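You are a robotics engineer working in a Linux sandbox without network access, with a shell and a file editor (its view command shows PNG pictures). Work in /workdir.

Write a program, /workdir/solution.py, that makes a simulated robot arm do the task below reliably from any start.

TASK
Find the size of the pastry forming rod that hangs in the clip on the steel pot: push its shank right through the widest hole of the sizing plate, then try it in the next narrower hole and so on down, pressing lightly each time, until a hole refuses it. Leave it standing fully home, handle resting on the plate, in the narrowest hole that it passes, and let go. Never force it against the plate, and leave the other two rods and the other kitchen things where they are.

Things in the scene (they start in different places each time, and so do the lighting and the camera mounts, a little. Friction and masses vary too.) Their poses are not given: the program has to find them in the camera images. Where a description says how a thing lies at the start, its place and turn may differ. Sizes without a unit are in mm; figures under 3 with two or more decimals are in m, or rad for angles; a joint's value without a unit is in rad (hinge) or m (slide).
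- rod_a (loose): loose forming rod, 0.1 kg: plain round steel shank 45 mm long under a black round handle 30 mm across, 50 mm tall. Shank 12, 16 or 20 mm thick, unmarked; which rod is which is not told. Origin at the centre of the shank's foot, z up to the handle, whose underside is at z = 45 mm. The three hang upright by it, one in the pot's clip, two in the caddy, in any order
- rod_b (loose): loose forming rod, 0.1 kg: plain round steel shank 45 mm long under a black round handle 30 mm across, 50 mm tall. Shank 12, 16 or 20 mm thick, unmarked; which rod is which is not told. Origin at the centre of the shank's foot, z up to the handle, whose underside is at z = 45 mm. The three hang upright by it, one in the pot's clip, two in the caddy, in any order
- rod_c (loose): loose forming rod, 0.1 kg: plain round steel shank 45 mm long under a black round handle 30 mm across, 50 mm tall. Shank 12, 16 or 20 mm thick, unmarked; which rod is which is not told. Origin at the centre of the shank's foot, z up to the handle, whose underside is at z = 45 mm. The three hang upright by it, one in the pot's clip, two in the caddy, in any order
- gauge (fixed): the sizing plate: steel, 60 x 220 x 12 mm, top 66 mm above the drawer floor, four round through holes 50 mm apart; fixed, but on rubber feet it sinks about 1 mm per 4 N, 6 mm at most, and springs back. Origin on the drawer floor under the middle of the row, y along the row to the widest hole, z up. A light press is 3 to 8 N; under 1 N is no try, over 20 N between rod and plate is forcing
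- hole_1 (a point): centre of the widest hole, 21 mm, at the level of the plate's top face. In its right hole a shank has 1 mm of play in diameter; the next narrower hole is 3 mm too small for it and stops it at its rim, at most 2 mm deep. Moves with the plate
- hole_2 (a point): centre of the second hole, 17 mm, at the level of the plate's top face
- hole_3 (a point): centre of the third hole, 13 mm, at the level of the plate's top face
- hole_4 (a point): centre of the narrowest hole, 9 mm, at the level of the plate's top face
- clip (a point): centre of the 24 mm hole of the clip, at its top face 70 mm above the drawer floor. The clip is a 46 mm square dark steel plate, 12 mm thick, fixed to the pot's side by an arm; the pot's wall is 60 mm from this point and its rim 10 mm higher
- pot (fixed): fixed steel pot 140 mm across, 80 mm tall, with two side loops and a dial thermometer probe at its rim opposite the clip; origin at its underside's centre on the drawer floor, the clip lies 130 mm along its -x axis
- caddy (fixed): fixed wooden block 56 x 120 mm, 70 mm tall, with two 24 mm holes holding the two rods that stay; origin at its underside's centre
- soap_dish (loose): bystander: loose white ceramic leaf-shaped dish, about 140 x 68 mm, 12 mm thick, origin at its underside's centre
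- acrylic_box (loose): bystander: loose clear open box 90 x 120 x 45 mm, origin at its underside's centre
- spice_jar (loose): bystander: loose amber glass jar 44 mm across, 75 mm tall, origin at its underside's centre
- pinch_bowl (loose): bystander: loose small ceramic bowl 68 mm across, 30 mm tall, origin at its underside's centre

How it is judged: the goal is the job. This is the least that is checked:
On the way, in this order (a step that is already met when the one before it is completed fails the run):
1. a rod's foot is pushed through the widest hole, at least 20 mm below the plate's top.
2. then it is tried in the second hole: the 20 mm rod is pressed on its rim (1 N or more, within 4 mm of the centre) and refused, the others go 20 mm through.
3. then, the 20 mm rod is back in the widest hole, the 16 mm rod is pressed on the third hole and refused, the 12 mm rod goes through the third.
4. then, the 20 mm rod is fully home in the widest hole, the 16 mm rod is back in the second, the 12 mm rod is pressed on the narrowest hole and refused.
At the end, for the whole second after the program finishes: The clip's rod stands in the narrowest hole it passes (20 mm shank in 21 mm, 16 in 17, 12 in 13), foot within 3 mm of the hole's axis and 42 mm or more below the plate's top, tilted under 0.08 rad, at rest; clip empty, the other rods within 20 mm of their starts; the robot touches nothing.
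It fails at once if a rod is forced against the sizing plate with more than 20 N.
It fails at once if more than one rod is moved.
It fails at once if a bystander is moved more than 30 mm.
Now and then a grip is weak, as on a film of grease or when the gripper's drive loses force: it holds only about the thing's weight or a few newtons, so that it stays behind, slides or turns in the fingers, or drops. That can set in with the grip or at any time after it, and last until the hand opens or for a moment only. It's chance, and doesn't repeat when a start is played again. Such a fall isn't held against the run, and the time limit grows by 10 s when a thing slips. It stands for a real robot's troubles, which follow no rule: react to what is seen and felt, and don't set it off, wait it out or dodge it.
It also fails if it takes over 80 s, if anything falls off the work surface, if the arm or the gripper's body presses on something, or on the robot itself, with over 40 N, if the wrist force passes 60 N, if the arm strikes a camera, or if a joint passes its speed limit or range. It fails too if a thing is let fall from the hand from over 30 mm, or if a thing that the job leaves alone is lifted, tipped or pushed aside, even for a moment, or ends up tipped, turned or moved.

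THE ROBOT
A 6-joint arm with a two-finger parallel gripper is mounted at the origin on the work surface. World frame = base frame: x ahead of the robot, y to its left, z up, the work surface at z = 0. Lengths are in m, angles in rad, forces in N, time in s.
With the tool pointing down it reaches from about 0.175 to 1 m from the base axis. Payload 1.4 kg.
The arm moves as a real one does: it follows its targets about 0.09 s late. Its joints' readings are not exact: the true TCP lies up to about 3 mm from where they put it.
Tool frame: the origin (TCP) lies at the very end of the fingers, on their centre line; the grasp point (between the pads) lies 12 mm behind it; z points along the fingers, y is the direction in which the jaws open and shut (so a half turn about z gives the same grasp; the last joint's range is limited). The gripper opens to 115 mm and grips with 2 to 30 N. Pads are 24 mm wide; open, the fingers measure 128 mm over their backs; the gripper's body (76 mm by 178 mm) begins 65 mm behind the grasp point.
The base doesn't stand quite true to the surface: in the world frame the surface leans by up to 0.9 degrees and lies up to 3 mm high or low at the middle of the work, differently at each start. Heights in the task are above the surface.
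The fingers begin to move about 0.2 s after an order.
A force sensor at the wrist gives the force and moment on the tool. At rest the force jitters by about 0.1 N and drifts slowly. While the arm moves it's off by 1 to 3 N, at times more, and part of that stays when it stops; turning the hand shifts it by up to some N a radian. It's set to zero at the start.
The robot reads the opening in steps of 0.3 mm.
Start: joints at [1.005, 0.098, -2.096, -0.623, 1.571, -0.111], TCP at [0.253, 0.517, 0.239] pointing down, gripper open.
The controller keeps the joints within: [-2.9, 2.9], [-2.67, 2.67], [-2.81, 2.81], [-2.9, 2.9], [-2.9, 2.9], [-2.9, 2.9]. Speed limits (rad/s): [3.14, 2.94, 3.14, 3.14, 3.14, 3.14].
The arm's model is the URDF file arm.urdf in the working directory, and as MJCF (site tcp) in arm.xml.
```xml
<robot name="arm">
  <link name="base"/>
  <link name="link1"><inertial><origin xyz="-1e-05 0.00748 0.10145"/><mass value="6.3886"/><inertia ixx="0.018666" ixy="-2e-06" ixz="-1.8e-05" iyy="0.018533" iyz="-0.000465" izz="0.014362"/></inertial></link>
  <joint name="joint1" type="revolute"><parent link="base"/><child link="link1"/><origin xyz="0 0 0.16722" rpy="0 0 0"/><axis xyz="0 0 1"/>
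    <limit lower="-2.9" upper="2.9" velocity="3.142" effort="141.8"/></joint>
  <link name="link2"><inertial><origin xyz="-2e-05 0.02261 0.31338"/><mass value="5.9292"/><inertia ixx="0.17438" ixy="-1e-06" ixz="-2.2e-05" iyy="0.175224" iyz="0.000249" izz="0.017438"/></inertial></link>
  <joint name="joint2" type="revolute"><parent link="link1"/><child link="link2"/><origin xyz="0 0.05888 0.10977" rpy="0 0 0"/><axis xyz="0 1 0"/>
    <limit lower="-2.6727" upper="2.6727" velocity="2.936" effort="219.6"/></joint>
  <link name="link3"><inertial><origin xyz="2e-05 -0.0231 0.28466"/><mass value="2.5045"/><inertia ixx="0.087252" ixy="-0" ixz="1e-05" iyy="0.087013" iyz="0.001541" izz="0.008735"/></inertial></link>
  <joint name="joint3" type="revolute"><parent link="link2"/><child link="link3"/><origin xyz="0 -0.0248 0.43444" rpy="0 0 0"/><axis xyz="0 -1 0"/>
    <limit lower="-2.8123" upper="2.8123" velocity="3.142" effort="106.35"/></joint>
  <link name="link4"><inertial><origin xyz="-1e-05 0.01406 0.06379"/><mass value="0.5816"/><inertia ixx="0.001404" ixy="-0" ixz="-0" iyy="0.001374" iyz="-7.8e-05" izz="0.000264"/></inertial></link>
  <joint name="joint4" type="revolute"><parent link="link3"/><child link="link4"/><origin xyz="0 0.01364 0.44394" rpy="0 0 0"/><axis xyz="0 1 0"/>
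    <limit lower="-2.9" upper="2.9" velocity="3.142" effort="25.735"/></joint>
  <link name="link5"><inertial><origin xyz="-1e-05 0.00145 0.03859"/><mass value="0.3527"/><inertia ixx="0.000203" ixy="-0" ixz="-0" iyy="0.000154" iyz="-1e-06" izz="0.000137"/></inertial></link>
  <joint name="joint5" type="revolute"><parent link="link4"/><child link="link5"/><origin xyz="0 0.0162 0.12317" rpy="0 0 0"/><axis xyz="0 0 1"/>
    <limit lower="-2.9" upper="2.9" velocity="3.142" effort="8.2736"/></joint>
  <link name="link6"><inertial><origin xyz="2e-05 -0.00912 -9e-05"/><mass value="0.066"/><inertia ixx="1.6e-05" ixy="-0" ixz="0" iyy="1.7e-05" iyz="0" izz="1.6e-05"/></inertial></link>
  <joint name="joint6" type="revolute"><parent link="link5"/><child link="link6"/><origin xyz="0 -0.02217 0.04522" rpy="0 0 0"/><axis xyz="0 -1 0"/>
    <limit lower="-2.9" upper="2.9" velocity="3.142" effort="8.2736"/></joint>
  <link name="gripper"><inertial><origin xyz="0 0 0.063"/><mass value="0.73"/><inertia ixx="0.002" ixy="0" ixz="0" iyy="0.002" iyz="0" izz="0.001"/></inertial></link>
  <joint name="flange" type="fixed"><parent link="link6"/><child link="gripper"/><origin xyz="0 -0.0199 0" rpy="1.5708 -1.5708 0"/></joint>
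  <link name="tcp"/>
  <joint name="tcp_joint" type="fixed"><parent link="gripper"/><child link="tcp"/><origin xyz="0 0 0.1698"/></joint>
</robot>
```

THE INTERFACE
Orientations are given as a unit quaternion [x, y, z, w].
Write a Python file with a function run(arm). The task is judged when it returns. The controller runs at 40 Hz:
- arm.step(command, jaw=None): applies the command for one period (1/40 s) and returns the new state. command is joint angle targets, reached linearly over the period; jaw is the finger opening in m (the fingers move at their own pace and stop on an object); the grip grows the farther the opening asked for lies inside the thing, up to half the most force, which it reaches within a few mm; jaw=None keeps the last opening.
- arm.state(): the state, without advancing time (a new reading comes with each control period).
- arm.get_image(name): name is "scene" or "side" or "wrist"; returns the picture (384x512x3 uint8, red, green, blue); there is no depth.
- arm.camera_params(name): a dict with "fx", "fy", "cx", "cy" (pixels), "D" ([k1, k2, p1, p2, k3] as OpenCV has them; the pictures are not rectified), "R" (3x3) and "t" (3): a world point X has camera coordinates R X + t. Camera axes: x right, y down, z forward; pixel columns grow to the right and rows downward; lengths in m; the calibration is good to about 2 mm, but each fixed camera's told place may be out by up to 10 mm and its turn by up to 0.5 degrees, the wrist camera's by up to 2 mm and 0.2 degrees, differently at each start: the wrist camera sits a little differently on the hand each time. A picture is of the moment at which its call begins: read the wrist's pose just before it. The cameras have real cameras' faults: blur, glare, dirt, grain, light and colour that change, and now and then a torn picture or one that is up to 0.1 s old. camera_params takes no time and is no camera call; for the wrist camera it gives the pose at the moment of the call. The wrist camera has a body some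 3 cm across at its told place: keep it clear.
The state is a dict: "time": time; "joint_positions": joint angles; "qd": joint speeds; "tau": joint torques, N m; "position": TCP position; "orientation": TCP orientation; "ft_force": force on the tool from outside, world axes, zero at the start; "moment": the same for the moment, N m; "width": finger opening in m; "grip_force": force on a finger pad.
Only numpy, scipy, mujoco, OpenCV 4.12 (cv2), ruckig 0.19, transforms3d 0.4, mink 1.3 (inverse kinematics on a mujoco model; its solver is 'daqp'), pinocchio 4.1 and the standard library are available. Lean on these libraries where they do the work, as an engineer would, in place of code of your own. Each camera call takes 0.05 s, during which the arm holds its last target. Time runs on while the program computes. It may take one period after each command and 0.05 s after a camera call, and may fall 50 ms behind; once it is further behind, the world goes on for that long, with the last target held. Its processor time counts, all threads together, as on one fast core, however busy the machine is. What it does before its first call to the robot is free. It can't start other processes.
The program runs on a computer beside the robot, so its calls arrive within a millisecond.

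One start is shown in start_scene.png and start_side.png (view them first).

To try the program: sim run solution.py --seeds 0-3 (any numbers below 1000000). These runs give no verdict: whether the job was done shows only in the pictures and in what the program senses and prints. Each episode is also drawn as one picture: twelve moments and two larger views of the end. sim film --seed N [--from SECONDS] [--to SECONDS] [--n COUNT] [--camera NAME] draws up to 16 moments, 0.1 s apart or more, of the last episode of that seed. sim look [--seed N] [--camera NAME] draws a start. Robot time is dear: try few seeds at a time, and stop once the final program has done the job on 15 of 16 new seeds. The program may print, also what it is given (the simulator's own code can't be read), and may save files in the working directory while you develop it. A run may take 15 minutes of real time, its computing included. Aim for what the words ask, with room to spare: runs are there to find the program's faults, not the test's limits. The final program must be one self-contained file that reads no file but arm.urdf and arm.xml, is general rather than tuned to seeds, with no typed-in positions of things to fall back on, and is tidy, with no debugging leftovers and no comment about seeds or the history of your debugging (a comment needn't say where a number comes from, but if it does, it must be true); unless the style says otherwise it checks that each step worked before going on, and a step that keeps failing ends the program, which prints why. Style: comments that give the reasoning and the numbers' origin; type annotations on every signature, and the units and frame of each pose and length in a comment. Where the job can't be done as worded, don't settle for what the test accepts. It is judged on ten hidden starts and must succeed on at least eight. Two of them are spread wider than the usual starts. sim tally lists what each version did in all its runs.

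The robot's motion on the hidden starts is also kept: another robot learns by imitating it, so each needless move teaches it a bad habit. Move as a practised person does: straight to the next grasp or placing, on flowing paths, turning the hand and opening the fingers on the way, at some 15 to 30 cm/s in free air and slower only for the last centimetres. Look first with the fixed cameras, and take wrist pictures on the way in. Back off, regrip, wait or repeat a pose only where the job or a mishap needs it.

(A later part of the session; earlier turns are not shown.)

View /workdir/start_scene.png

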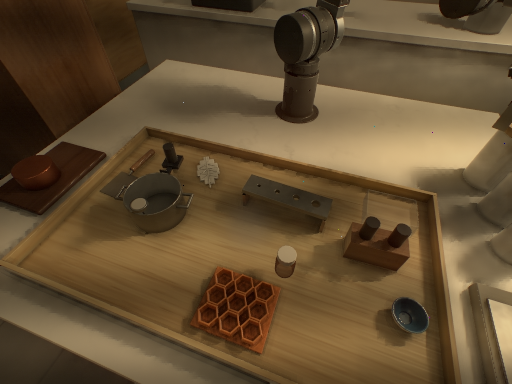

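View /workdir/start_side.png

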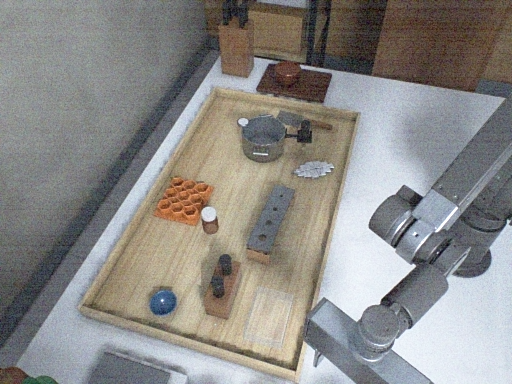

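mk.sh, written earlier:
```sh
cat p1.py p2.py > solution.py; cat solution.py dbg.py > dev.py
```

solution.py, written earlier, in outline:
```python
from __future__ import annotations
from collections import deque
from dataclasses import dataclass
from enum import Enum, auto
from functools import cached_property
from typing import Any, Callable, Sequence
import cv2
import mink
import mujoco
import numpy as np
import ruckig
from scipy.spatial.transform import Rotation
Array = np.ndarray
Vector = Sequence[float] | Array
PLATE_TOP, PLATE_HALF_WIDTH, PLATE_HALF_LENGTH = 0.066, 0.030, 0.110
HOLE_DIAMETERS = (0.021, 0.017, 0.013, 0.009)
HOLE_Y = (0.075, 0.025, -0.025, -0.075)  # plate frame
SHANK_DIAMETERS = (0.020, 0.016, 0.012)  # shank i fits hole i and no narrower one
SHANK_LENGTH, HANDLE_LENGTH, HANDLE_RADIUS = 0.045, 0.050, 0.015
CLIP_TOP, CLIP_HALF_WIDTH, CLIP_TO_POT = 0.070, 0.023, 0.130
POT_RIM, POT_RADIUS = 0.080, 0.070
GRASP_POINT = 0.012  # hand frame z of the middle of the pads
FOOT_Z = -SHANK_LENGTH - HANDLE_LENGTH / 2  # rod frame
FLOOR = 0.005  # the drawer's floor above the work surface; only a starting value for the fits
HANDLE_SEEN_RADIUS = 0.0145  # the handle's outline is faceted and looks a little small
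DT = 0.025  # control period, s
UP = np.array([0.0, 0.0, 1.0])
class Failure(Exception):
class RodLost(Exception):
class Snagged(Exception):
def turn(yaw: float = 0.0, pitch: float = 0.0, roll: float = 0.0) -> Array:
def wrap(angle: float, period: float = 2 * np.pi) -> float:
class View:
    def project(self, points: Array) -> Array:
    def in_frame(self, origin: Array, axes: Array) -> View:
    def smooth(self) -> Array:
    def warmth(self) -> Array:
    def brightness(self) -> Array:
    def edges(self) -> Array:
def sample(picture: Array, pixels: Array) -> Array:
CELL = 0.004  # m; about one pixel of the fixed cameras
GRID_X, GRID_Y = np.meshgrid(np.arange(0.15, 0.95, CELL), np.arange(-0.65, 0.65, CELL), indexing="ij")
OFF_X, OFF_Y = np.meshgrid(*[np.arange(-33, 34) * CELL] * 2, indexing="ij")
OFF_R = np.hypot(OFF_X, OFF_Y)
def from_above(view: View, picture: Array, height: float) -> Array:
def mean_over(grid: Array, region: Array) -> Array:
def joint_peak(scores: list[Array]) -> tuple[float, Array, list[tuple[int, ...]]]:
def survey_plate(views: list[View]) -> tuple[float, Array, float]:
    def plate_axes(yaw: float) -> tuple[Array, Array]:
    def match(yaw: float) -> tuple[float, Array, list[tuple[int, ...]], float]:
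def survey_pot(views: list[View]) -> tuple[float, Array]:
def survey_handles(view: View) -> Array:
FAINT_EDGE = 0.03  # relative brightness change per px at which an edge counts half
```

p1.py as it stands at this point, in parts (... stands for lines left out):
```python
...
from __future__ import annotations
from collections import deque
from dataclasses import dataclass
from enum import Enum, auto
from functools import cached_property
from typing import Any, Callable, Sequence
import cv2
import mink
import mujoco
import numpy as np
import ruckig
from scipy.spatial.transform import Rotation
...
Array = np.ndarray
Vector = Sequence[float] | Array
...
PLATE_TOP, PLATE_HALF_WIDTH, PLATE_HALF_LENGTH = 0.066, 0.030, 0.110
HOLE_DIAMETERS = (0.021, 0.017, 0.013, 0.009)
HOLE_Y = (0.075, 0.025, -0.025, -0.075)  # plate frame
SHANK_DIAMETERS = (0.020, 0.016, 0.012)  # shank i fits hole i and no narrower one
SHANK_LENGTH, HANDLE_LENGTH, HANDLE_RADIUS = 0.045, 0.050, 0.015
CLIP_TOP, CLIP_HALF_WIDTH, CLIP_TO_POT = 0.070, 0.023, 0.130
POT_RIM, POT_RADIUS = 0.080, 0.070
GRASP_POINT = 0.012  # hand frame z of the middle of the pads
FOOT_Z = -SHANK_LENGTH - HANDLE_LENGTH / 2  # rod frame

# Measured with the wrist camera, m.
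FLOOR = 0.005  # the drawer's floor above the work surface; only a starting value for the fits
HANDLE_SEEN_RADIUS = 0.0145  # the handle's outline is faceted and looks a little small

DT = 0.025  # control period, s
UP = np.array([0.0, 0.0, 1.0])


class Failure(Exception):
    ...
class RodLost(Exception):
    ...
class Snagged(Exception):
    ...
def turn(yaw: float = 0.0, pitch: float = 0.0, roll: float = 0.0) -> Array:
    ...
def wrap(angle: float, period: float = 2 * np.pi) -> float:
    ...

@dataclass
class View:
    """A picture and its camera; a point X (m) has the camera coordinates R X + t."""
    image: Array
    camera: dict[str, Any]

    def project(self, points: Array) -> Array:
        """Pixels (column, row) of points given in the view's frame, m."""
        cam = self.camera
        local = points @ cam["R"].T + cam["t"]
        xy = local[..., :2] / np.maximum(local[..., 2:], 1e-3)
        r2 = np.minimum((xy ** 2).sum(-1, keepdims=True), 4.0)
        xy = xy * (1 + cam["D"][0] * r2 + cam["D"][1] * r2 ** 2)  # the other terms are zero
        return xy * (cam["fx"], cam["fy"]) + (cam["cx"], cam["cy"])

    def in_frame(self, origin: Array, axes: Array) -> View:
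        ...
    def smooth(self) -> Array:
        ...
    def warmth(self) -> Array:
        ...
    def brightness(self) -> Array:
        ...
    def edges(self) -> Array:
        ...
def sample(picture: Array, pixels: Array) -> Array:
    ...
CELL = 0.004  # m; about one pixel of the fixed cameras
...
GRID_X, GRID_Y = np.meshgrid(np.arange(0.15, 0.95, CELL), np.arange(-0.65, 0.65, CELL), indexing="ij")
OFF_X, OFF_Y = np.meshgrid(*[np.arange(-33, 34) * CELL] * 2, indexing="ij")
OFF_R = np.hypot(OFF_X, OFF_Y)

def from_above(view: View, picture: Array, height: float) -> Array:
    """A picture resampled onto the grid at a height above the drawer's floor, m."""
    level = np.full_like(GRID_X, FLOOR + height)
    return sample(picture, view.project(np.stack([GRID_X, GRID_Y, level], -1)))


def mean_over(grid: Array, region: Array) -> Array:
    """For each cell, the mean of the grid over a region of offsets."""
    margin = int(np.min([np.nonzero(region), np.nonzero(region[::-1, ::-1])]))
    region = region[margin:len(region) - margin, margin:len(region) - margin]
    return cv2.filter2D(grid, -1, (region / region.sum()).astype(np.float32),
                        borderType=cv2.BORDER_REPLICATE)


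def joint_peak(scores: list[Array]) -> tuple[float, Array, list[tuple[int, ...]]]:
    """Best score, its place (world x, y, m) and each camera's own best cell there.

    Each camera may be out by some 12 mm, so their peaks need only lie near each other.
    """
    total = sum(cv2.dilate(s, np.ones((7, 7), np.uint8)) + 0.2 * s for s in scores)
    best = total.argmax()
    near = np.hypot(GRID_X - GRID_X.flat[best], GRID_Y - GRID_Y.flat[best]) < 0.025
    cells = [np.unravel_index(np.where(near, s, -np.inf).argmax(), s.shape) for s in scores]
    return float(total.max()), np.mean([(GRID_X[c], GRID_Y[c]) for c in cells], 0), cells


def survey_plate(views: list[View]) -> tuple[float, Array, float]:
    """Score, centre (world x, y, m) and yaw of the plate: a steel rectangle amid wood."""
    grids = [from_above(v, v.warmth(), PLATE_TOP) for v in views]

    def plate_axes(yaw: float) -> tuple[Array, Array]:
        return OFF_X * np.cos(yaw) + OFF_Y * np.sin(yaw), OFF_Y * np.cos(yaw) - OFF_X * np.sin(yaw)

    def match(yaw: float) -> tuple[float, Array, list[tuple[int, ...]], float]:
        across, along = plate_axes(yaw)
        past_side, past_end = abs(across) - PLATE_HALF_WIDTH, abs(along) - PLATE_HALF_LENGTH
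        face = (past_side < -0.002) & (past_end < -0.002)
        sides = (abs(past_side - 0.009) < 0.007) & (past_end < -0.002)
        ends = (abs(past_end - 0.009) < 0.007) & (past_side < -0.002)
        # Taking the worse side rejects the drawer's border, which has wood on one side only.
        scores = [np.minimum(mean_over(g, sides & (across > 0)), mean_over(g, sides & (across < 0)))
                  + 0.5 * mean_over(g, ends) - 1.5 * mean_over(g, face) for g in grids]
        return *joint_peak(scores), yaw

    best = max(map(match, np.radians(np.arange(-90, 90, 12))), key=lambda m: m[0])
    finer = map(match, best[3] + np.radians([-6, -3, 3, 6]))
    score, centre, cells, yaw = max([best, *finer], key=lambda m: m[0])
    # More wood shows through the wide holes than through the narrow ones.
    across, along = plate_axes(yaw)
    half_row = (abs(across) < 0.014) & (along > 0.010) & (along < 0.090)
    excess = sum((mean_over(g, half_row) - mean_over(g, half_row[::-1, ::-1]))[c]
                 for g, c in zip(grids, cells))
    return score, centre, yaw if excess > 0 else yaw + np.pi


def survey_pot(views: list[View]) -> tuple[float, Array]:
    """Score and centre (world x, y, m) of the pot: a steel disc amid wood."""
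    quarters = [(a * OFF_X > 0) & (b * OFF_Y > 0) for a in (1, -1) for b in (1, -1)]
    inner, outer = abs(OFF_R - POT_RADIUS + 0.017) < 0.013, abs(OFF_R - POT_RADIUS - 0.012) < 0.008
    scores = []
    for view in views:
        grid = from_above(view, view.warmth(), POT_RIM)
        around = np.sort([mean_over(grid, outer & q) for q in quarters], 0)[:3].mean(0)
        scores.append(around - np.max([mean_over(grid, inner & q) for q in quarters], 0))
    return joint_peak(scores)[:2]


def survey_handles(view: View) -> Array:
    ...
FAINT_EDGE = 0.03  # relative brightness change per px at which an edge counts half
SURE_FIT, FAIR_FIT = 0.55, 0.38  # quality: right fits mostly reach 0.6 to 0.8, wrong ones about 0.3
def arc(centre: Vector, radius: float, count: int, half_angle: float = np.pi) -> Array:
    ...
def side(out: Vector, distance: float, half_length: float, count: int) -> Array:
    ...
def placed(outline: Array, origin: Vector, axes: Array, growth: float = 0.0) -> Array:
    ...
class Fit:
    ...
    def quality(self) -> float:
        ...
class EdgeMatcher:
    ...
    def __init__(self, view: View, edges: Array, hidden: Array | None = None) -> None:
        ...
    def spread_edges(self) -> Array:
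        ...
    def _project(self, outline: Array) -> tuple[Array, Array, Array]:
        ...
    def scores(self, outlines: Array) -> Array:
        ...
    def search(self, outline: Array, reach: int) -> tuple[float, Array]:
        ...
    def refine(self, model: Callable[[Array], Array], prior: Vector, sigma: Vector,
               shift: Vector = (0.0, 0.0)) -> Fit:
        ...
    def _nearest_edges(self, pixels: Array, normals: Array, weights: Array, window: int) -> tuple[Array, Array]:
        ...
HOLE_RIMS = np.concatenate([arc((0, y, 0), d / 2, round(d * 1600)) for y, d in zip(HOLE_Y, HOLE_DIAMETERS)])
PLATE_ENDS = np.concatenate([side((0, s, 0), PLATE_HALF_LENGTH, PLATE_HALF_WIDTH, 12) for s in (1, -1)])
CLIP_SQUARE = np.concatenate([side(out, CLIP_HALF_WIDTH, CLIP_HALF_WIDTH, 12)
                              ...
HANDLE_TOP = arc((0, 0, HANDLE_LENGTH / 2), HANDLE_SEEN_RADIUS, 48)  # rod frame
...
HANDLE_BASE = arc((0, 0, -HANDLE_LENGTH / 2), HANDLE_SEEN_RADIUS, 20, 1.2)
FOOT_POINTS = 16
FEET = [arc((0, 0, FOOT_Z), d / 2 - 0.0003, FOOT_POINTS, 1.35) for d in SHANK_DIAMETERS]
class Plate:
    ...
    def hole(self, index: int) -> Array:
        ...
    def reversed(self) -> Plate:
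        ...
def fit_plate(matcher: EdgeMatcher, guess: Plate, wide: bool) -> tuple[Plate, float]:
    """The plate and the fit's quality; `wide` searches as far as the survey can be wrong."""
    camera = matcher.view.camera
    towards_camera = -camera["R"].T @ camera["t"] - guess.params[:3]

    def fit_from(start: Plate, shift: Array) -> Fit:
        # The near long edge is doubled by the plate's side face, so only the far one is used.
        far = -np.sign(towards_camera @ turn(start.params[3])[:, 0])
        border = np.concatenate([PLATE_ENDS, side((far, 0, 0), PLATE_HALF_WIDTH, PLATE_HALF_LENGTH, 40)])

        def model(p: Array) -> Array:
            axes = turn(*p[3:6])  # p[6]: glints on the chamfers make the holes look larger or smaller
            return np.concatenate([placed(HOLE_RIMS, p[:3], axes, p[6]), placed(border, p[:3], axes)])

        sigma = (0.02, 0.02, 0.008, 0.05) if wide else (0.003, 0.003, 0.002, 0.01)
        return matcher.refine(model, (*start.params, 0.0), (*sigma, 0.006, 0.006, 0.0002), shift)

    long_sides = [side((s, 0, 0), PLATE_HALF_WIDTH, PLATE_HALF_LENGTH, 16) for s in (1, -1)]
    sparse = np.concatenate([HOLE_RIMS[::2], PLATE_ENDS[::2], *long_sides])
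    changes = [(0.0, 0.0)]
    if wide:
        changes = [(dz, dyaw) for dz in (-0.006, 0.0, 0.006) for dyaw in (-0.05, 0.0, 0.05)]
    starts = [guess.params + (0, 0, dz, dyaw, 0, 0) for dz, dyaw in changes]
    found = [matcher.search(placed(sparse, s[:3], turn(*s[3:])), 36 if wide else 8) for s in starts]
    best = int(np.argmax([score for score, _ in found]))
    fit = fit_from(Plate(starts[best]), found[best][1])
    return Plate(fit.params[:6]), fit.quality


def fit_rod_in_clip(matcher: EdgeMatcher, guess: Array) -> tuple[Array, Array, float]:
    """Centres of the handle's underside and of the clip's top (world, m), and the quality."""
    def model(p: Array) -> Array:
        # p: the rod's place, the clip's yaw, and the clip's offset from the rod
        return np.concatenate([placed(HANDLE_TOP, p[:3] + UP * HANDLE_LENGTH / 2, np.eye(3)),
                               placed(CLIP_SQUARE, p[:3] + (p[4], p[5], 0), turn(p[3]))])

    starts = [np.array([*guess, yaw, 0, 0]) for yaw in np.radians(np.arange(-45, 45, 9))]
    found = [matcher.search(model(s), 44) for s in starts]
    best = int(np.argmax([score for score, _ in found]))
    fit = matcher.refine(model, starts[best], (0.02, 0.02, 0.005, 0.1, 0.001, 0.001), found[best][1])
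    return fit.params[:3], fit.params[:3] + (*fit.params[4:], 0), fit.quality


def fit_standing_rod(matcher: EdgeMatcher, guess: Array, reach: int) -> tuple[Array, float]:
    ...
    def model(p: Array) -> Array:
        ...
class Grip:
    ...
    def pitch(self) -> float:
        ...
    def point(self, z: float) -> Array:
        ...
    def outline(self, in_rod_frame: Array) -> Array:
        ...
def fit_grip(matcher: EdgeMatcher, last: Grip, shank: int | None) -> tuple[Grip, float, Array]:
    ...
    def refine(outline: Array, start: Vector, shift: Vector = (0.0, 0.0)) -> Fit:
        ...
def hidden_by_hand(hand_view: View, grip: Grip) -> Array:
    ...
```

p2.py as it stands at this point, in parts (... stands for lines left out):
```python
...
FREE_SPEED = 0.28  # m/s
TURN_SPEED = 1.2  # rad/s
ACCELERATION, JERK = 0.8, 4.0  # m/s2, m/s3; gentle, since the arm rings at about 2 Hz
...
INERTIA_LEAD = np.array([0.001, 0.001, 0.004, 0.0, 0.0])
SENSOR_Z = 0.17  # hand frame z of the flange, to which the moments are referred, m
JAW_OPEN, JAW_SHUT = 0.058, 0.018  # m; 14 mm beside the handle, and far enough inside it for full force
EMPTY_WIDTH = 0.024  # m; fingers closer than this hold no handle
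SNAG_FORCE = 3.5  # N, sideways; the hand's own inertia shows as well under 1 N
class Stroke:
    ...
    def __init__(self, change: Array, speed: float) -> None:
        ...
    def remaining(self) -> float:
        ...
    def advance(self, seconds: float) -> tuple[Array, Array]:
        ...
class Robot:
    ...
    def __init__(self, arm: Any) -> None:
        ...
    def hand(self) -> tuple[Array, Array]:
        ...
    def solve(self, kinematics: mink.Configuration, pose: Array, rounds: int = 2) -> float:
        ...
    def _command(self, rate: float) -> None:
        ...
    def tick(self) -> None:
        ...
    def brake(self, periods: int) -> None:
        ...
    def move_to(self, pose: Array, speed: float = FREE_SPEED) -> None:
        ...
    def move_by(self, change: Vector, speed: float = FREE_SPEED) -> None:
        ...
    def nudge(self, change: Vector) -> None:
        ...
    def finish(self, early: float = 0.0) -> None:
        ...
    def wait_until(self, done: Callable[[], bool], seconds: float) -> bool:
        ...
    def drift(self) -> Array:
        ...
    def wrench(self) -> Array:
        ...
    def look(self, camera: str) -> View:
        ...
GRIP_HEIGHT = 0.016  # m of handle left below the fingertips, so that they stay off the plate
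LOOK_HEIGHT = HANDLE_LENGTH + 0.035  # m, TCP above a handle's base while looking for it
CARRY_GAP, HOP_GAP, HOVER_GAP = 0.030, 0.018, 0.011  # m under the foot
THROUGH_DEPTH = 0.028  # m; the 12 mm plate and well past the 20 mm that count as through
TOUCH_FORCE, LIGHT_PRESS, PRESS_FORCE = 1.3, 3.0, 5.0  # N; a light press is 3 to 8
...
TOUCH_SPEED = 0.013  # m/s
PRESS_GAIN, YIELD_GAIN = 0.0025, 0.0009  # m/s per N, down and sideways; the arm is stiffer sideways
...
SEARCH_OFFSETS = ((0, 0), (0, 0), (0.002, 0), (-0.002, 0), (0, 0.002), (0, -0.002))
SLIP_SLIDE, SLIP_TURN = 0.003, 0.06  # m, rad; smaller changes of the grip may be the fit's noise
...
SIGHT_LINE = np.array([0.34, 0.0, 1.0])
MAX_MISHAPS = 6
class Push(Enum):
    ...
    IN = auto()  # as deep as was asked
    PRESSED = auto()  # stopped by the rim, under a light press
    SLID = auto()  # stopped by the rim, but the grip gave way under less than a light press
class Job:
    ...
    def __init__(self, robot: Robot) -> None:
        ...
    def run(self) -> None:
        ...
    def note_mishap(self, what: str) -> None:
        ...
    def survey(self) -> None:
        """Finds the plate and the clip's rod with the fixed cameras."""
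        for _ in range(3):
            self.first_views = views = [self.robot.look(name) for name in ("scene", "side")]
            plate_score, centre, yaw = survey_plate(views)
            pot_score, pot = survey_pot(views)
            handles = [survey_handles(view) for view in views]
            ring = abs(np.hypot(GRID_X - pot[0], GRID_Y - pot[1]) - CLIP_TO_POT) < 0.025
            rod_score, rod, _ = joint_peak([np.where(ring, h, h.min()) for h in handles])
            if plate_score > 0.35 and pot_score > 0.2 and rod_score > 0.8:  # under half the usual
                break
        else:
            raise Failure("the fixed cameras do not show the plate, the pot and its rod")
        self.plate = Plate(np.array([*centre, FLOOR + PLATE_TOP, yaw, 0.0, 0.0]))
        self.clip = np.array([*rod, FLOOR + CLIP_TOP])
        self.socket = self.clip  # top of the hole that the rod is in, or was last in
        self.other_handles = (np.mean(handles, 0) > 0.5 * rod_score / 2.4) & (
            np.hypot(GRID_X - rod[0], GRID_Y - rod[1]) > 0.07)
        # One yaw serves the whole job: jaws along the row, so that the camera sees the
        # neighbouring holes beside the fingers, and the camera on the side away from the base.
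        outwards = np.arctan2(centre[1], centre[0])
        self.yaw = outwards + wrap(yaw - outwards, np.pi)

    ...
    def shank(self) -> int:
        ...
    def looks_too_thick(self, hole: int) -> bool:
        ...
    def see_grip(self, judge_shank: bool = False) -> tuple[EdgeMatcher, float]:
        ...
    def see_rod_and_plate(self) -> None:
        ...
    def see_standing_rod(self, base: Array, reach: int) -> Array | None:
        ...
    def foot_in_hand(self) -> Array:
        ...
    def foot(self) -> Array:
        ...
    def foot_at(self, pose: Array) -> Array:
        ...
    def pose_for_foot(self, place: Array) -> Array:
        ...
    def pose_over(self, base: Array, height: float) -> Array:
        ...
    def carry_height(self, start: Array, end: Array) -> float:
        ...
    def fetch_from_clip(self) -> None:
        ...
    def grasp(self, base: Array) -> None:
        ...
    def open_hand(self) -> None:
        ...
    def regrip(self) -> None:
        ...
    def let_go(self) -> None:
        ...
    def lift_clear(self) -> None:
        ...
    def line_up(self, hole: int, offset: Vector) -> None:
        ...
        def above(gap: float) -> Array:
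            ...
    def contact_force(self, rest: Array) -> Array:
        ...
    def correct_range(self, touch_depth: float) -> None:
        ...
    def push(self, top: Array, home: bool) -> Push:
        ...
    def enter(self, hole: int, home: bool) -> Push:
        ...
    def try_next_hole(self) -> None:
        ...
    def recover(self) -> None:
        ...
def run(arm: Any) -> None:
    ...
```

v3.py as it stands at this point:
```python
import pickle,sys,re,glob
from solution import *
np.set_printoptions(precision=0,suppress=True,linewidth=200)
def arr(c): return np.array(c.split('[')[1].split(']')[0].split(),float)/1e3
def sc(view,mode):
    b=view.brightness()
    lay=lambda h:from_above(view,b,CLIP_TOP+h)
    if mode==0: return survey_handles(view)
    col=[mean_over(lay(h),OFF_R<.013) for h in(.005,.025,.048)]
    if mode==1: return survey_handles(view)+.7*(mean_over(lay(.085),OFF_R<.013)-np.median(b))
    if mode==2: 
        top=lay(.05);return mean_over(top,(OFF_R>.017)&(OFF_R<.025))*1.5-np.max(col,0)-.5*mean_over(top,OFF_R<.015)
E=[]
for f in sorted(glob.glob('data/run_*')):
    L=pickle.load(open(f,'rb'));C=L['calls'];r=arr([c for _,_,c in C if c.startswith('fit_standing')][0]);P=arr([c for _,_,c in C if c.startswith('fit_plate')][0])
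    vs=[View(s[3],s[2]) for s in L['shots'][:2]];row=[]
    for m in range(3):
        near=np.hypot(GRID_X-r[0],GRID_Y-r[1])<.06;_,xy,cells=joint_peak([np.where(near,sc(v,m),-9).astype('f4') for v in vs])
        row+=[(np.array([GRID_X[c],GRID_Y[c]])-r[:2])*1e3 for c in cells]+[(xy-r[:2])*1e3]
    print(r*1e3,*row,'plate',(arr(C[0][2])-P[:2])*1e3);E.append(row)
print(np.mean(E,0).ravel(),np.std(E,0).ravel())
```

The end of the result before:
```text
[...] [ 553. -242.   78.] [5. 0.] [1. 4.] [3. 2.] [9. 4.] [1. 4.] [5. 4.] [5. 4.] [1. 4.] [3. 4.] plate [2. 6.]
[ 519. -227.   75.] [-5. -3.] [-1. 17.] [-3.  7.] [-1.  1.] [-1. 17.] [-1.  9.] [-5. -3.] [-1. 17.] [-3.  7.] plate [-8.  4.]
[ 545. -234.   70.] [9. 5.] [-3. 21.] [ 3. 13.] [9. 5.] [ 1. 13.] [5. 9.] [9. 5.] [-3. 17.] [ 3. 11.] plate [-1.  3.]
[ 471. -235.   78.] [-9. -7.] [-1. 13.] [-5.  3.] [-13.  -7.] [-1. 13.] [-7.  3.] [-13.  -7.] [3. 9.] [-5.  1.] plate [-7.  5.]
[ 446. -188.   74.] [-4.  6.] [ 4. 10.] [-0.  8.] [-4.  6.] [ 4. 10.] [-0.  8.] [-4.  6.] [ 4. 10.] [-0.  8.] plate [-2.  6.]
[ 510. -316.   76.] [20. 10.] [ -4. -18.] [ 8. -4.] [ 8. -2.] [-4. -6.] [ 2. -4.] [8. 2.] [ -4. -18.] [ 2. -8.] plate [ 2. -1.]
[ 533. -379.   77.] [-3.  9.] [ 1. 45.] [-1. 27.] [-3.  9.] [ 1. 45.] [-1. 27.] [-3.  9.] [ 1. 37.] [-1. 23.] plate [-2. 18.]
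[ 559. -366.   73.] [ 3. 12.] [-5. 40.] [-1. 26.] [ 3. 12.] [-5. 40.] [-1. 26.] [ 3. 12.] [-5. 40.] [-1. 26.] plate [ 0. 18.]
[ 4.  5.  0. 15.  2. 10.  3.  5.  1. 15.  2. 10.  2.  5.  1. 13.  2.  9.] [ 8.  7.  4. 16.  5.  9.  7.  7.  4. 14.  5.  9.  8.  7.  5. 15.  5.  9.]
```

```bash
cd /workdir; python3 - <<'E'
s=open('p1.py').read()
s=s.replace("HANDLE_SEEN_RADIUS = 0.0145","HANDLE_SEEN_RADIUS = 0.01445")
a=s.index("def joint_peak"); b=s.index("def survey_plate")
s=s[:a]+'''def joint_peak(views: list[View], scores: list[Array]) -> tuple[float, Array, list[tuple[int, ...]]]:
    """Best score, its place (world x, y, m) and each camera's own best cell there.

    A camera's calibration can put it out by 20 mm and more, so the peaks need only lie near each
    other. Each counts most across its line of sight, and less the farther away the camera is.
    """
    total = sum(cv2.dilate(s, np.ones((11, 11), np.uint8)) + 0.2 * s for s in scores)
    best = np.unravel_index(total.argmax(), total.shape)
    cells = [np.unravel_index(np.where(distance_from(best) < 0.035, s, -np.inf).argmax(), s.shape) for s in scores]
    weight, weighted = np.zeros((2, 2)), np.zeros(2)
    for view, cell in zip(views, cells):
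        place = np.array([GRID_X[cell], GRID_Y[cell], PLATE_TOP])
        sight = place - view.centre
        across = (np.eye(3) - np.outer(sight, sight) / (sight @ sight))[:2, :2] / (sight @ sight)
        weight, weighted = weight + across, weighted + across @ place[:2]
    return float(total.max()), np.linalg.solve(weight, weighted), cells


'''+s[b:]
s=s.replace('''def mean_over(''','''def distance_from(cell: tuple[int, ...]) -> Array:
    """Grid of the distances from one cell, m."""
    return np.hypot(GRID_X - GRID_X[cell], GRID_Y - GRID_Y[cell])


def mean_over(''')
s=s.replace("*joint_peak(scores), yaw","*joint_peak(views, scores), yaw").replace("return joint_peak(scores)[:2]","return joint_peak(views, scores)")
s=s.replace('''def survey_pot(views: list[View]) -> tuple[float, Array]:
    """Score and centre (world x, y, m) of the pot: a steel disc amid wood."""''','''def survey_pot(views: list[View]) -> tuple[float, Array, list[tuple[int, ...]]]:
    """Score, centre (world x, y, m) and each camera's cell of the pot: a steel disc amid wood."""''')
s=s.replace('''    def project(self''','''    @property
    def centre(self) -> Array:
        """The camera's place in the view's frame, m."""
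        return -self.camera["R"].T @ self.camera["t"]

    def project(self''')
s=s.replace('''    camera = matcher.view.camera
    towards_camera = -camera["R"].T @ camera["t"] - guess.params[:3]
''','''    towards_camera = matcher.view.centre - guess.params[:3]
''')
s=s.replace("36 if wide else 8","56 if wide else 8")
s=s.replace('''    fit = fit_from(Plate(starts[best]), found[best][1])
''','''    fit = fit_from(Plate(starts[best]), found[best][1])
    if wide:  # again from nearby, now that the perspective is right
        return fit_plate(matcher, Plate(fit.params[:6]), wide=False)
''')
a=s.index("    starts = [np.array([*guess, yaw"); b=s.index("    return fit.params[:3], fit.params[:3] +")
s=s[:a]+'''    place = guess
    for reach in (70, 10):  # px; the second pass starts with the right perspective
        starts = [np.array([*place[:2], guess[2], yaw, 0, 0]) for yaw in np.radians(np.arange(-45, 45, 10))]
        found = [matcher.search(model(s)[::2], reach) for s in starts]
        best = int(np.argmax([score for score, _ in found]))
        fit = matcher.refine(model, starts[best], (0.03, 0.03, 0.005, 0.1, 0.001, 0.001), found[best][1])
        place = fit.params[:3]
'''+s[b:]
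open('p1.py','w').write(s)
s=open('p2.py').read()
s=s.replace("pot_score, pot = survey_pot(views)","pot_score, pot, pot_cells = survey_pot(views)")
a=s.index("            ring = abs("); b=s.index("            if plate_score >")
s=s[:a]+'''            by_the_pot = [np.where(abs(distance_from(cell) - CLIP_TO_POT) < 0.020, h, h.min())
                          for h, cell in zip(handles, pot_cells)]
            rod_score, rod, _ = joint_peak(views, by_the_pot)
'''+s[b:]
open('p2.py','w').write(s)
E
sh mk.sh; cat > v3.py <<'E'
import pickle,sys,re,glob,time
from solution import *
np.set_printoptions(precision=0,suppress=True,linewidth=200)
def arr(c): return np.array(c.split('[')[1].split(']')[0].split(),float)/1e3
for f in sorted(glob.glob('data/run_*')):
    L=pickle.load(open(f,'rb'));C=L['calls'];r=arr([c for _,_,c in C if c.startswith('fit_standing')][0]);P=arr([c for _,_,c in C if c.startswith('fit_plate')][0])
    class R:
        def look(s,n): x=L['shots'][n=='side'];return View(x[3],x[2])
    j=Job(R());x=L['shots'][2];v=View(x[3],x[2]);t=time.process_time();b,_,q=fit_rod_in_clip(EdgeMatcher(v,v.edges()),j.clip)
    print((j.clip-r)*1e3,(j.plate.params-P)[:4]*1e3,(b-r)*1e3,round(q,2),round(time.process_time()-t,2),round(j.carry_height(j.clip,j.plate.hole(0)),3),j.other_handles[:,GRID_Y[0]>-.45].sum())
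E
python3 v3.py
```

```text
[7. 7. 3.] [  3.   6.   0. -17.] [ 0. -0.  1.] 0.67 0.09 0.105 78
[7. 5. 0.] [ 6.  2. -1.  4.] [ 0. -0.  1.] 0.72 0.07 0.105 66
[13. 20.  4.] [ 8. 15.  2. 10.] [ 0. -1.  1.] 0.62 0.06 0.105 71
[-2.  1.  1.] [-9.  4. -5. 13.] [ 0. -0.  0.] 0.69 0.06 0.105 63
[ 4.  0. -3.] [ 2.  3. -5. -8.] [-1. -0. -2.] 0.59 0.06 0.105 33
[-2.  1.  0.] [-9.  3. -5. 12.] [-0. -0. -0.] 0.69 0.07 0.105 63
[6. 7. 5.] [-1.  1.  0. 12.] [ 0. -0.  0.] 0.68 0.07 0.105 76
[-5. -2. -3.] [ -8.   5.  -1. -34.] [-1. -0. -1.] 0.64 0.08 0.105 74
[-1.  7.  1.] [-4.  7. -4.  4.] [-0. -0. -0.] 0.72 0.06 0.105 97
[12.  8. -1.] [  3.   3.  -1. -24.] [-1. -1. -1.] 0.61 0.06 0.105 60
[ 1. 20. -2.] [ -2.  11.   1. -13.] [-0. -0.  0.] 0.52 0.06 0.105 64
[ 3. 17.  2.] [  1.  13.  -1. -39.] [-0. -0.  0.] 0.72 0.07 0.105 89
```

```bash
cd /workdir; sim run dev.py --seeds 11-22 | grep -v drawn | sed 's/peaks.*limit)://; s/ votes.*//' | grep -v printed
```

```text
seed 11: ran (8.63 s, 0.46 s of it while the program computed)
   {'wrist_N': 1.65, 'joint_speed': 0.21}
    Traceback (most recent call last):
      File "/workdir/dev.py", line 1095, in run
        try: _run(A())
             ~~~~^^^^^
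      File "/workdir/dev.py", line 1058, in run
        Job(Robot(arm)).run()
        ~~~~~~~~~~~~~~~~~~~^^
      File "/workdir/dev.py", line 690, in run
        self.try_next_hole()
        ~~~~~~~~~~~~~~~~~~^^
      File "/workdir/dev.py", line 1024, in try_next_hole
        result = self.enter(hole, home=False)
      File "/workdir/dev.py", line 1011, in enter
        self.line_up(hole, offset)
        ~~~~~~~~~~~~^^^^^^^^^^^^^^
      File "/workdir/dev.py", line 932, in line_up
        self.see_rod_and_plate()
        ~~~~~~~~~~~~~~~~~~~~~~^^
      File "/workdir/dev.py", line 764, in see_rod_and_plate
        plate, quality = fit_plate(matcher, self.plate, wide)
                         ~~~~~~~~~^^^^^^^^^^^^^^^^^^^^^^^^^^^
      File "/workdir/dev.py", line 1080, in g
        r=f(*a,**k);note(name+' '+fmt(r,a));return r
      File "/workdir/dev.py", line 399, in fit_plate
        return fit_plate(matcher, Plate(fit.params[:6]), wide=False)
      File "/workdir/dev.py", line 1080, in g
        r=f(*a,**k);note(name+' '+fmt(r,a));return r
                                  ~~~^^^^^
      File "/workdir/dev.py", line 1083, in <lambda>
        wrapf('fit_plate',lambda r,a:f"{r[0].params*1e3} q={r[1]:.2f} wide={a[2]}")
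                                                                            ~^^^
    IndexError: tuple index out of range
    
    data/run_7644432902.pkl {'fit_rod_in_clip': (1, 0.64), 'fit_standing_rod': (1, 0.85), 'fit_grip': (2, 0.71)}
seed 12: ran (9.33 s, 0.48 s of it while the program computed)
   {'wrist_N': 1.38, 'joint_speed': 0.23}
    Traceback (most recent call last):
      File "/workdir/dev.py", line 1095, in run
        try: _run(A())
             ~~~~^^^^^
      File "/workdir/dev.py", line 1058, in run
        Job(Robot(arm)).run()
        ~~~~~~~~~~~~~~~~~~~^^
      File "/workdir/dev.py", line 690, in run
        self.try_next_hole()
        ~~~~~~~~~~~~~~~~~~^^
      File "/workdir/dev.py", line 1024, in try_next_hole
        result = self.enter(hole, home=False)
      File "/workdir/dev.py", line 1011, in enter
        self.line_up(hole, offset)
        ~~~~~~~~~~~~^^^^^^^^^^^^^^
      File "/workdir/dev.py", line 932, in line_up
        self.see_rod_and_plate()
        ~~~~~~~~~~~~~~~~~~~~~~^^
      File "/workdir/dev.py", line 764, in see_rod_and_plate
        plate, quality = fit_plate(matcher, self.plate, wide)
                         ~~~~~~~~~^^^^^^^^^^^^^^^^^^^^^^^^^^^
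      File "/workdir/dev.py", line 1080, in g
        r=f(*a,**k);note(name+' '+fmt(r,a));return r
      File "/workdir/dev.py", line 399, in fit_plate
        return fit_plate(matcher, Plate(fit.params[:6]), wide=False)
      File "/workdir/dev.py", line 1080, in g
        r=f(*a,**k);note(name+' '+fmt(r,a));return r
                                  ~~~^^^^^
      File "/workdir/dev.py", line 1083, in <lambda>
        wrapf('fit_plate',lambda r,a:f"{r[0].params*1e3} q={r[1]:.2f} wide={a[2]}")
                                                                            ~^^^
    IndexError: tuple index out of range
    
    data/run_7644080779.pkl {'fit_rod_in_clip': (1, 0.65), 'fit_standing_rod': (1, 0.74), 'fit_grip': (2, 0.7)}
seed 13: ran (8.92 s, 0.47 s of it while the program computed)
   {'wrist_N': 1.61, 'joint_speed': 0.22}
    Traceback (most recent call last):
      File "/workdir/dev.py", line 1095, in run
        try: _run(A())
             ~~~~^^^^^
      File "/workdir/dev.py", line 1058, in run
        Job(Robot(arm)).run()
        ~~~~~~~~~~~~~~~~~~~^^
      File "/workdir/dev.py", line 690, in run
        self.try_next_hole()
        ~~~~~~~~~~~~~~~~~~^^
      File "/workdir/dev.py", line 1024, in try_next_hole
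        result = self.enter(hole, home=False)
      File "/workdir/dev.py", line 1011, in enter
        self.line_up(hole, offset)
        ~~~~~~~~~~~~^^^^^^^^^^^^^^
      File "/workdir/dev.py", line 932, in line_up
        self.see_rod_and_plate()
        ~~~~~~~~~~~~~~~~~~~~~~^^
      File "/workdir/dev.py", line 764, in see_rod_and_plate
        plate, quality = fit_plate(matcher, self.plate, wide)
                         ~~~~~~~~~^^^^^^^^^^^^^^^^^^^^^^^^^^^
      File "/workdir/dev.py", line 1080, in g
        r=f(*a,**k);note(name+' '+fmt(r,a));return r
      File "/workdir/dev.py", line 399, in fit_plate
        return fit_plate(matcher, Plate(fit.params[:6]), wide=False)
      File "/workdir/dev.py", line 1080, in g
        r=f(*a,**k);note(name+' '+fmt(r,a));return r
                                  ~~~^^^^^
      File "/workdir/dev.py", line 1083, in <lambda>
        wrapf('fit_plate',lambda r,a:f"{r[0].params*1e3} q={r[1]:.2f} wide={a[2]}")
                                                                            ~^^^
    IndexError: tuple index out of range
    
    data/run_7644803517.pkl {'fit_rod_in_clip': (1, 0.64), 'fit_standing_rod': (1, 0.77), 'fit_grip': (2, 0.68)}
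seed 14: ran (9.35 s, 0.47 s of it while the program computed)
   {'wrist_N': 1.72, 'joint_speed': 0.22}
    Traceback (most recent call last):
      File "/workdir/dev.py", line 1095, in run
        try: _run(A())
             ~~~~^^^^^
      File "/workdir/dev.py", line 1058, in run
        Job(Robot(arm)).run()
        ~~~~~~~~~~~~~~~~~~~^^
      File "/workdir/dev.py", line 690, in run
        self.try_next_hole()
        ~~~~~~~~~~~~~~~~~~^^
      File "/workdir/dev.py", line 1024, in try_next_hole
        result = self.enter(hole, home=False)
      File "/workdir/dev.py", line 1011, in enter
        self.line_up(hole, offset)
        ~~~~~~~~~~~~^^^^^^^^^^^^^^
      File "/workdir/dev.py", line 932, in line_up
        self.see_rod_and_plate()
        ~~~~~~~~~~~~~~~~~~~~~~^^
      File "/workdir/dev.py", line 764, in see_rod_and_plate
        plate, quality = fit_plate(matcher, self.plate, wide)
                         ~~~~~~~~~^^^^^^^^^^^^^^^^^^^^^^^^^^^
      File "/workdir/dev.py", line 1080, in g
        r=f(*a,**k);note(name+' '+fmt(r,a));return r
      File "/workdir/dev.py", line 399, in fit_plate
        return fit_plate(matcher, Plate(fit.params[:6]), wide=False)
      File "/workdir/dev.py", line 1080, in g
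        r=f(*a,**k);note(name+' '+fmt(r,a));return r
                                  ~~~^^^^^
      File "/workdir/dev.py", line 1083, in <lambda>
        wrapf('fit_plate',lambda r,a:f"{r[0].params*1e3} q={r[1]:.2f} wide={a[2]}")
                                                                            ~^^^
    IndexError: tuple index out of range
    
    data/run_7645404012.pkl {'fit_rod_in_clip': (1, 0.61), 'fit_standing_rod': (1, 0.63), 'fit_grip': (2, 0.61)}
seed 15: ran (9.47 s, 0.45 s of it while the program computed)
   {'wrist_N': 1.51, 'joint_speed': 0.24}
    Traceback (most recent call last):
      File "/workdir/dev.py", line 1095, in run
        try: _run(A())
             ~~~~^^^^^
      File "/workdir/dev.py", line 1058, in run
        Job(Robot(arm)).run()
        ~~~~~~~~~~~~~~~~~~~^^
      File "/workdir/dev.py", line 690, in run
        self.try_next_hole()
        ~~~~~~~~~~~~~~~~~~^^
      File "/workdir/dev.py", line 1024, in try_next_hole
        result = self.enter(hole, home=False)
      File "/workdir/dev.py", line 1011, in enter
        self.line_up(hole, offset)
        ~~~~~~~~~~~~^^^^^^^^^^^^^^
      File "/workdir/dev.py", line 932, in line_up
        self.see_rod_and_plate()
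        ~~~~~~~~~~~~~~~~~~~~~~^^
      File "/workdir/dev.py", line 764, in see_rod_and_plate
        plate, quality = fit_plate(matcher, self.plate, wide)
                         ~~~~~~~~~^^^^^^^^^^^^^^^^^^^^^^^^^^^
      File "/workdir/dev.py", line 1080, in g
        r=f(*a,**k);note(name+' '+fmt(r,a));return r
      File "/workdir/dev.py", line 399, in fit_plate
        return fit_plate(matcher, Plate(fit.params[:6]), wide=False)
      File "/workdir/dev.py", line 1080, in g
        r=f(*a,**k);note(name+' '+fmt(r,a));return r
                                  ~~~^^^^^
      File "/workdir/dev.py", line 1083, in <lambda>
        wrapf('fit_plate',lambda r,a:f"{r[0].params*1e3} q={r[1]:.2f} wide={a[2]}")
                                                                            ~^^^
    IndexError: tuple index out of range
    
    data/run_7664679008.pkl {'fit_rod_in_clip': (1, 0.64), 'fit_standing_rod': (1, 0.72), 'fit_grip': (2, 0.67)}
seed 16: ran (10.11 s, 0.46 s of it while the program computed)
   {'wrist_N': 1.72, 'joint_speed': 0.24}
    Traceback (most recent call last):
      File "/workdir/dev.py", line 1095, in run
        try: _run(A())
             ~~~~^^^^^
      File "/workdir/dev.py", line 1058, in run
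        Job(Robot(arm)).run()
        ~~~~~~~~~~~~~~~~~~~^^
      File "/workdir/dev.py", line 690, in run
        self.try_next_hole()
        ~~~~~~~~~~~~~~~~~~^^
      File "/workdir/dev.py", line 1024, in try_next_hole
        result = self.enter(hole, home=False)
      File "/workdir/dev.py", line 1011, in enter
        self.line_up(hole, offset)
        ~~~~~~~~~~~~^^^^^^^^^^^^^^
      File "/workdir/dev.py", line 932, in line_up
        self.see_rod_and_plate()
        ~~~~~~~~~~~~~~~~~~~~~~^^
      File "/workdir/dev.py", line 764, in see_rod_and_plate
        plate, quality = fit_plate(matcher, self.plate, wide)
                         ~~~~~~~~~^^^^^^^^^^^^^^^^^^^^^^^^^^^
      File "/workdir/dev.py", line 1080, in g
        r=f(*a,**k);note(name+' '+fmt(r,a));return r
      File "/workdir/dev.py", line 399, in fit_plate
        return fit_plate(matcher, Plate(fit.params[:6]), wide=False)
      File "/workdir/dev.py", line 1080, in g
        r=f(*a,**k);note(name+' '+fmt(r,a));return r
                                  ~~~^^^^^
      File "/workdir/dev.py", line 1083, in <lambda>
        wrapf('fit_plate',lambda r,a:f"{r[0].params*1e3} q={r[1]:.2f} wide={a[2]}")
                                                                            ~^^^
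    IndexError: tuple index out of range
    
    data/run_7665459331.pkl {'fit_rod_in_clip': (1, 0.69), 'fit_standing_rod': (1, 0.73), 'fit_grip': (2, 0.69)}
seed 17: ran (9.31 s, 0.46 s of it while the program computed)
   {'wrist_N': 1.41, 'joint_speed': 0.22}
    Traceback (most recent call last):
      File "/workdir/dev.py", line 1095, in run
        try: _run(A())
             ~~~~^^^^^
      File "/workdir/dev.py", line 1058, in run
        Job(Robot(arm)).run()
        ~~~~~~~~~~~~~~~~~~~^^
      File "/workdir/dev.py", line 690, in run
        self.try_next_hole()
        ~~~~~~~~~~~~~~~~~~^^
      File "/workdir/dev.py", line 1024, in try_next_hole
        result = self.enter(hole, home=False)
      File "/workdir/dev.py", line 1011, in enter
        self.line_up(hole, offset)
        ~~~~~~~~~~~~^^^^^^^^^^^^^^
      File "/workdir/dev.py", line 932, in line_up
        self.see_rod_and_plate()
        ~~~~~~~~~~~~~~~~~~~~~~^^
      File "/workdir/dev.py", line 764, in see_rod_and_plate
        plate, quality = fit_plate(matcher, self.plate, wide)
                         ~~~~~~~~~^^^^^^^^^^^^^^^^^^^^^^^^^^^
      File "/workdir/dev.py", line 1080, in g
        r=f(*a,**k);note(name+' '+fmt(r,a));return r
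      File "/workdir/dev.py", line 399, in fit_plate
        return fit_plate(matcher, Plate(fit.params[:6]), wide=False)
      File "/workdir/dev.py", line 1080, in g
        r=f(*a,**k);note(name+' '+fmt(r,a));return r
                                  ~~~^^^^^
      File "/workdir/dev.py", line 1083, in <lambda>
        wrapf('fit_plate',lambda r,a:f"{r[0].params*1e3} q={r[1]:.2f} wide={a[2]}")
                                                                            ~^^^
    IndexError: tuple index out of range
    
    data/run_7665362959.pkl {'fit_rod_in_clip': (1, 0.61), 'fit_standing_rod': (1, 0.88), 'fit_grip': (2, 0.67)}
seed 18: ran (9.61 s, 0.46 s of it while the program computed)
   {'wrist_N': 1.49, 'joint_speed': 0.23}
    Traceback (most recent call last):
      File "/workdir/dev.py", line 1095, in run
        try: _run(A())
             ~~~~^^^^^
      File "/workdir/dev.py", line 1058, in run
        Job(Robot(arm)).run()
        ~~~~~~~~~~~~~~~~~~~^^
      File "/workdir/dev.py", line 690, in run
        self.try_next_hole()
        ~~~~~~~~~~~~~~~~~~^^
      File "/workdir/dev.py", line 1024, in try_next_hole
        result = self.enter(hole, home=False)
      File "/workdir/dev.py", line 1011, in enter
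        self.line_up(hole, offset)
        ~~~~~~~~~~~~^^^^^^^^^^^^^^
      File "/workdir/dev.py", line 932, in line_up
        self.see_rod_and_plate()
        ~~~~~~~~~~~~~~~~~~~~~~^^
      File "/workdir/dev.py", line 764, in see_rod_and_plate
        plate, quality = fit_plate(matcher, self.plate, wide)
                         ~~~~~~~~~^^^^^^^^^^^^^^^^^^^^^^^^^^^
      File "/workdir/dev.py", line 1080, in g
        r=f(*a,**k);note(name+' '+fmt(r,a));return r
      File "/workdir/dev.py", line 399, in fit_plate
        return fit_plate(matcher, Plate(fit.params[:6]), wide=False)
      File "/workdir/dev.py", line 1080, in g
        r=f(*a,**k);note(name+' '+fmt(r,a));return r
                                  ~~~^^^^^
      File "/workdir/dev.py", line 1083, in <lambda>
        wrapf('fit_plate',lambda r,a:f"{r[0].params*1e3} q={r[1]:.2f} wide={a[2]}")
                                                                            ~^^^
    IndexError: tuple index out of range
    
    data/run_7664558760.pkl {'fit_rod_in_clip': (1, 0.62), 'fit_standing_rod': (1, 0.63), 'fit_grip': (2, 0.65)}
seed 19: ran (9.57 s, 0.52 s of it while the program computed)
   {'wrist_N': 1.67, 'joint_speed': 0.23}
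    Traceback (most recent call last):
      File "/workdir/dev.py", line 1095, in run
        try: _run(A())
             ~~~~^^^^^
      File "/workdir/dev.py", line 1058, in run
        Job(Robot(arm)).run()
        ~~~~~~~~~~~~~~~~~~~^^
      File "/workdir/dev.py", line 690, in run
        self.try_next_hole()
        ~~~~~~~~~~~~~~~~~~^^
      File "/workdir/dev.py", line 1024, in try_next_hole
        result = self.enter(hole, home=False)
      File "/workdir/dev.py", line 1011, in enter
        self.line_up(hole, offset)
        ~~~~~~~~~~~~^^^^^^^^^^^^^^
      File "/workdir/dev.py", line 932, in line_up
        self.see_rod_and_plate()
        ~~~~~~~~~~~~~~~~~~~~~~^^
      File "/workdir/dev.py", line 764, in see_rod_and_plate
        plate, quality = fit_plate(matcher, self.plate, wide)
                         ~~~~~~~~~^^^^^^^^^^^^^^^^^^^^^^^^^^^
      File "/workdir/dev.py", line 1080, in g
        r=f(*a,**k);note(name+' '+fmt(r,a));return r
      File "/workdir/dev.py", line 399, in fit_plate
        return fit_plate(matcher, Plate(fit.params[:6]), wide=False)
      File "/workdir/dev.py", line 1080, in g
        r=f(*a,**k);note(name+' '+fmt(r,a));return r
                                  ~~~^^^^^
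      File "/workdir/dev.py", line 1083, in <lambda>
        wrapf('fit_plate',lambda r,a:f"{r[0].params*1e3} q={r[1]:.2f} wide={a[2]}")
                                                                            ~^^^
    IndexError: tuple index out of range
    
    data/run_7686737587.pkl {'fit_rod_in_clip': (1, 0.72), 'fit_standing_rod': (1, 0.86), 'fit_grip': (2, 0.66)}
seed 20: ran (10.14 s, 0.47 s of it while the program computed)
   {'wrist_N': 1.66, 'joint_speed': 0.22}
    Traceback (most recent call last):
      File "/workdir/dev.py", line 1095, in run
        try: _run(A())
             ~~~~^^^^^
      File "/workdir/dev.py", line 1058, in run
        Job(Robot(arm)).run()
        ~~~~~~~~~~~~~~~~~~~^^
      File "/workdir/dev.py", line 690, in run
        self.try_next_hole()
        ~~~~~~~~~~~~~~~~~~^^
      File "/workdir/dev.py", line 1024, in try_next_hole
        result = self.enter(hole, home=False)
      File "/workdir/dev.py", line 1011, in enter
        self.line_up(hole, offset)
        ~~~~~~~~~~~~^^^^^^^^^^^^^^
      File "/workdir/dev.py", line 932, in line_up
        self.see_rod_and_plate()
        ~~~~~~~~~~~~~~~~~~~~~~^^
      File "/workdir/dev.py", line 764, in see_rod_and_plate
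        plate, quality = fit_plate(matcher, self.plate, wide)
                         ~~~~~~~~~^^^^^^^^^^^^^^^^^^^^^^^^^^^
      File "/workdir/dev.py", line 1080, in g
        r=f(*a,**k);note(name+' '+fmt(r,a));return r
      File "/workdir/dev.py", line 399, in fit_plate
        return fit_plate(matcher, Plate(fit.params[:6]), wide=False)
      File "/workdir/dev.py", line 1080, in g
        r=f(*a,**k);note(name+' '+fmt(r,a));return r
                                  ~~~^^^^^
      File "/workdir/dev.py", line 1083, in <lambda>
        wrapf('fit_plate',lambda r,a:f"{r[0].params*1e3} q={r[1]:.2f} wide={a[2]}")
                                                                            ~^^^
    IndexError: tuple index out of range
    
    data/run_7687027675.pkl {'fit_rod_in_clip': (1, 0.63), 'fit_standing_rod': (1, 0.8), 'fit_grip': (2, 0.62)}
seed 21: ran (8.96 s, 0.43 s of it while the program computed)
   {'wrist_N': 1.49, 'joint_speed': 0.21}
    Traceback (most recent call last):
      File "/workdir/dev.py", line 1095, in run
        try: _run(A())
             ~~~~^^^^^
      File "/workdir/dev.py", line 1058, in run
        Job(Robot(arm)).run()
        ~~~~~~~~~~~~~~~~~~~^^
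      File "/workdir/dev.py", line 690, in run
        self.try_next_hole()
        ~~~~~~~~~~~~~~~~~~^^
      File "/workdir/dev.py", line 1024, in try_next_hole
        result = self.enter(hole, home=False)
      File "/workdir/dev.py", line 1011, in enter
        self.line_up(hole, offset)
        ~~~~~~~~~~~~^^^^^^^^^^^^^^
      File "/workdir/dev.py", line 932, in line_up
        self.see_rod_and_plate()
        ~~~~~~~~~~~~~~~~~~~~~~^^
      File "/workdir/dev.py", line 764, in see_rod_and_plate
        plate, quality = fit_plate(matcher, self.plate, wide)
                         ~~~~~~~~~^^^^^^^^^^^^^^^^^^^^^^^^^^^
      File "/workdir/dev.py", line 1080, in g
        r=f(*a,**k);note(name+' '+fmt(r,a));return r
      File "/workdir/dev.py", line 399, in fit_plate
        return fit_plate(matcher, Plate(fit.params[:6]), wide=False)
      File "/workdir/dev.py", line 1080, in g
        r=f(*a,**k);note(name+' '+fmt(r,a));return r
                                  ~~~^^^^^
      File "/workdir/dev.py", line 1083, in <lambda>
        wrapf('fit_plate',lambda r,a:f"{r[0].params*1e3} q={r[1]:.2f} wide={a[2]}")
                                                                            ~^^^
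    IndexError: tuple index out of range
    
    data/run_7685845327.pkl {'fit_rod_in_clip': (1, 0.71), 'fit_standing_rod': (1, 0.84), 'fit_grip': (2, 0.56)}
seed 22: ran (9.38 s, 0.53 s of it while the program computed)
   {'wrist_N': 1.68, 'joint_speed': 0.27}
    Traceback (most recent call last):
      File "/workdir/dev.py", line 1095, in run
        try: _run(A())
             ~~~~^^^^^
      File "/workdir/dev.py", line 1058, in run
        Job(Robot(arm)).run()
        ~~~~~~~~~~~~~~~~~~~^^
      File "/workdir/dev.py", line 690, in run
        self.try_next_hole()
        ~~~~~~~~~~~~~~~~~~^^
      File "/workdir/dev.py", line 1024, in try_next_hole
        result = self.enter(hole, home=False)
      File "/workdir/dev.py", line 1011, in enter
        self.line_up(hole, offset)
        ~~~~~~~~~~~~^^^^^^^^^^^^^^
      File "/workdir/dev.py", line 932, in line_up
        self.see_rod_and_plate()
        ~~~~~~~~~~~~~~~~~~~~~~^^
      File "/workdir/dev.py", line 764, in see_rod_and_plate
        plate, quality = fit_plate(matcher, self.plate, wide)
                         ~~~~~~~~~^^^^^^^^^^^^^^^^^^^^^^^^^^^
      File "/workdir/dev.py", line 1080, in g
        r=f(*a,**k);note(name+' '+fmt(r,a));return r
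      File "/workdir/dev.py", line 399, in fit_plate
        return fit_plate(matcher, Plate(fit.params[:6]), wide=False)
      File "/workdir/dev.py", line 1080, in g
        r=f(*a,**k);note(name+' '+fmt(r,a));return r
                                  ~~~^^^^^
      File "/workdir/dev.py", line 1083, in <lambda>
        wrapf('fit_plate',lambda r,a:f"{r[0].params*1e3} q={r[1]:.2f} wide={a[2]}")
                                                                            ~^^^
    IndexError: tuple index out of range
    
    data/run_7686338485.pkl {'fit_rod_in_clip': (1, 0.61), 'fit_standing_rod': (1, 0.89), 'fit_grip': (2, 0.64)}
12 run
```

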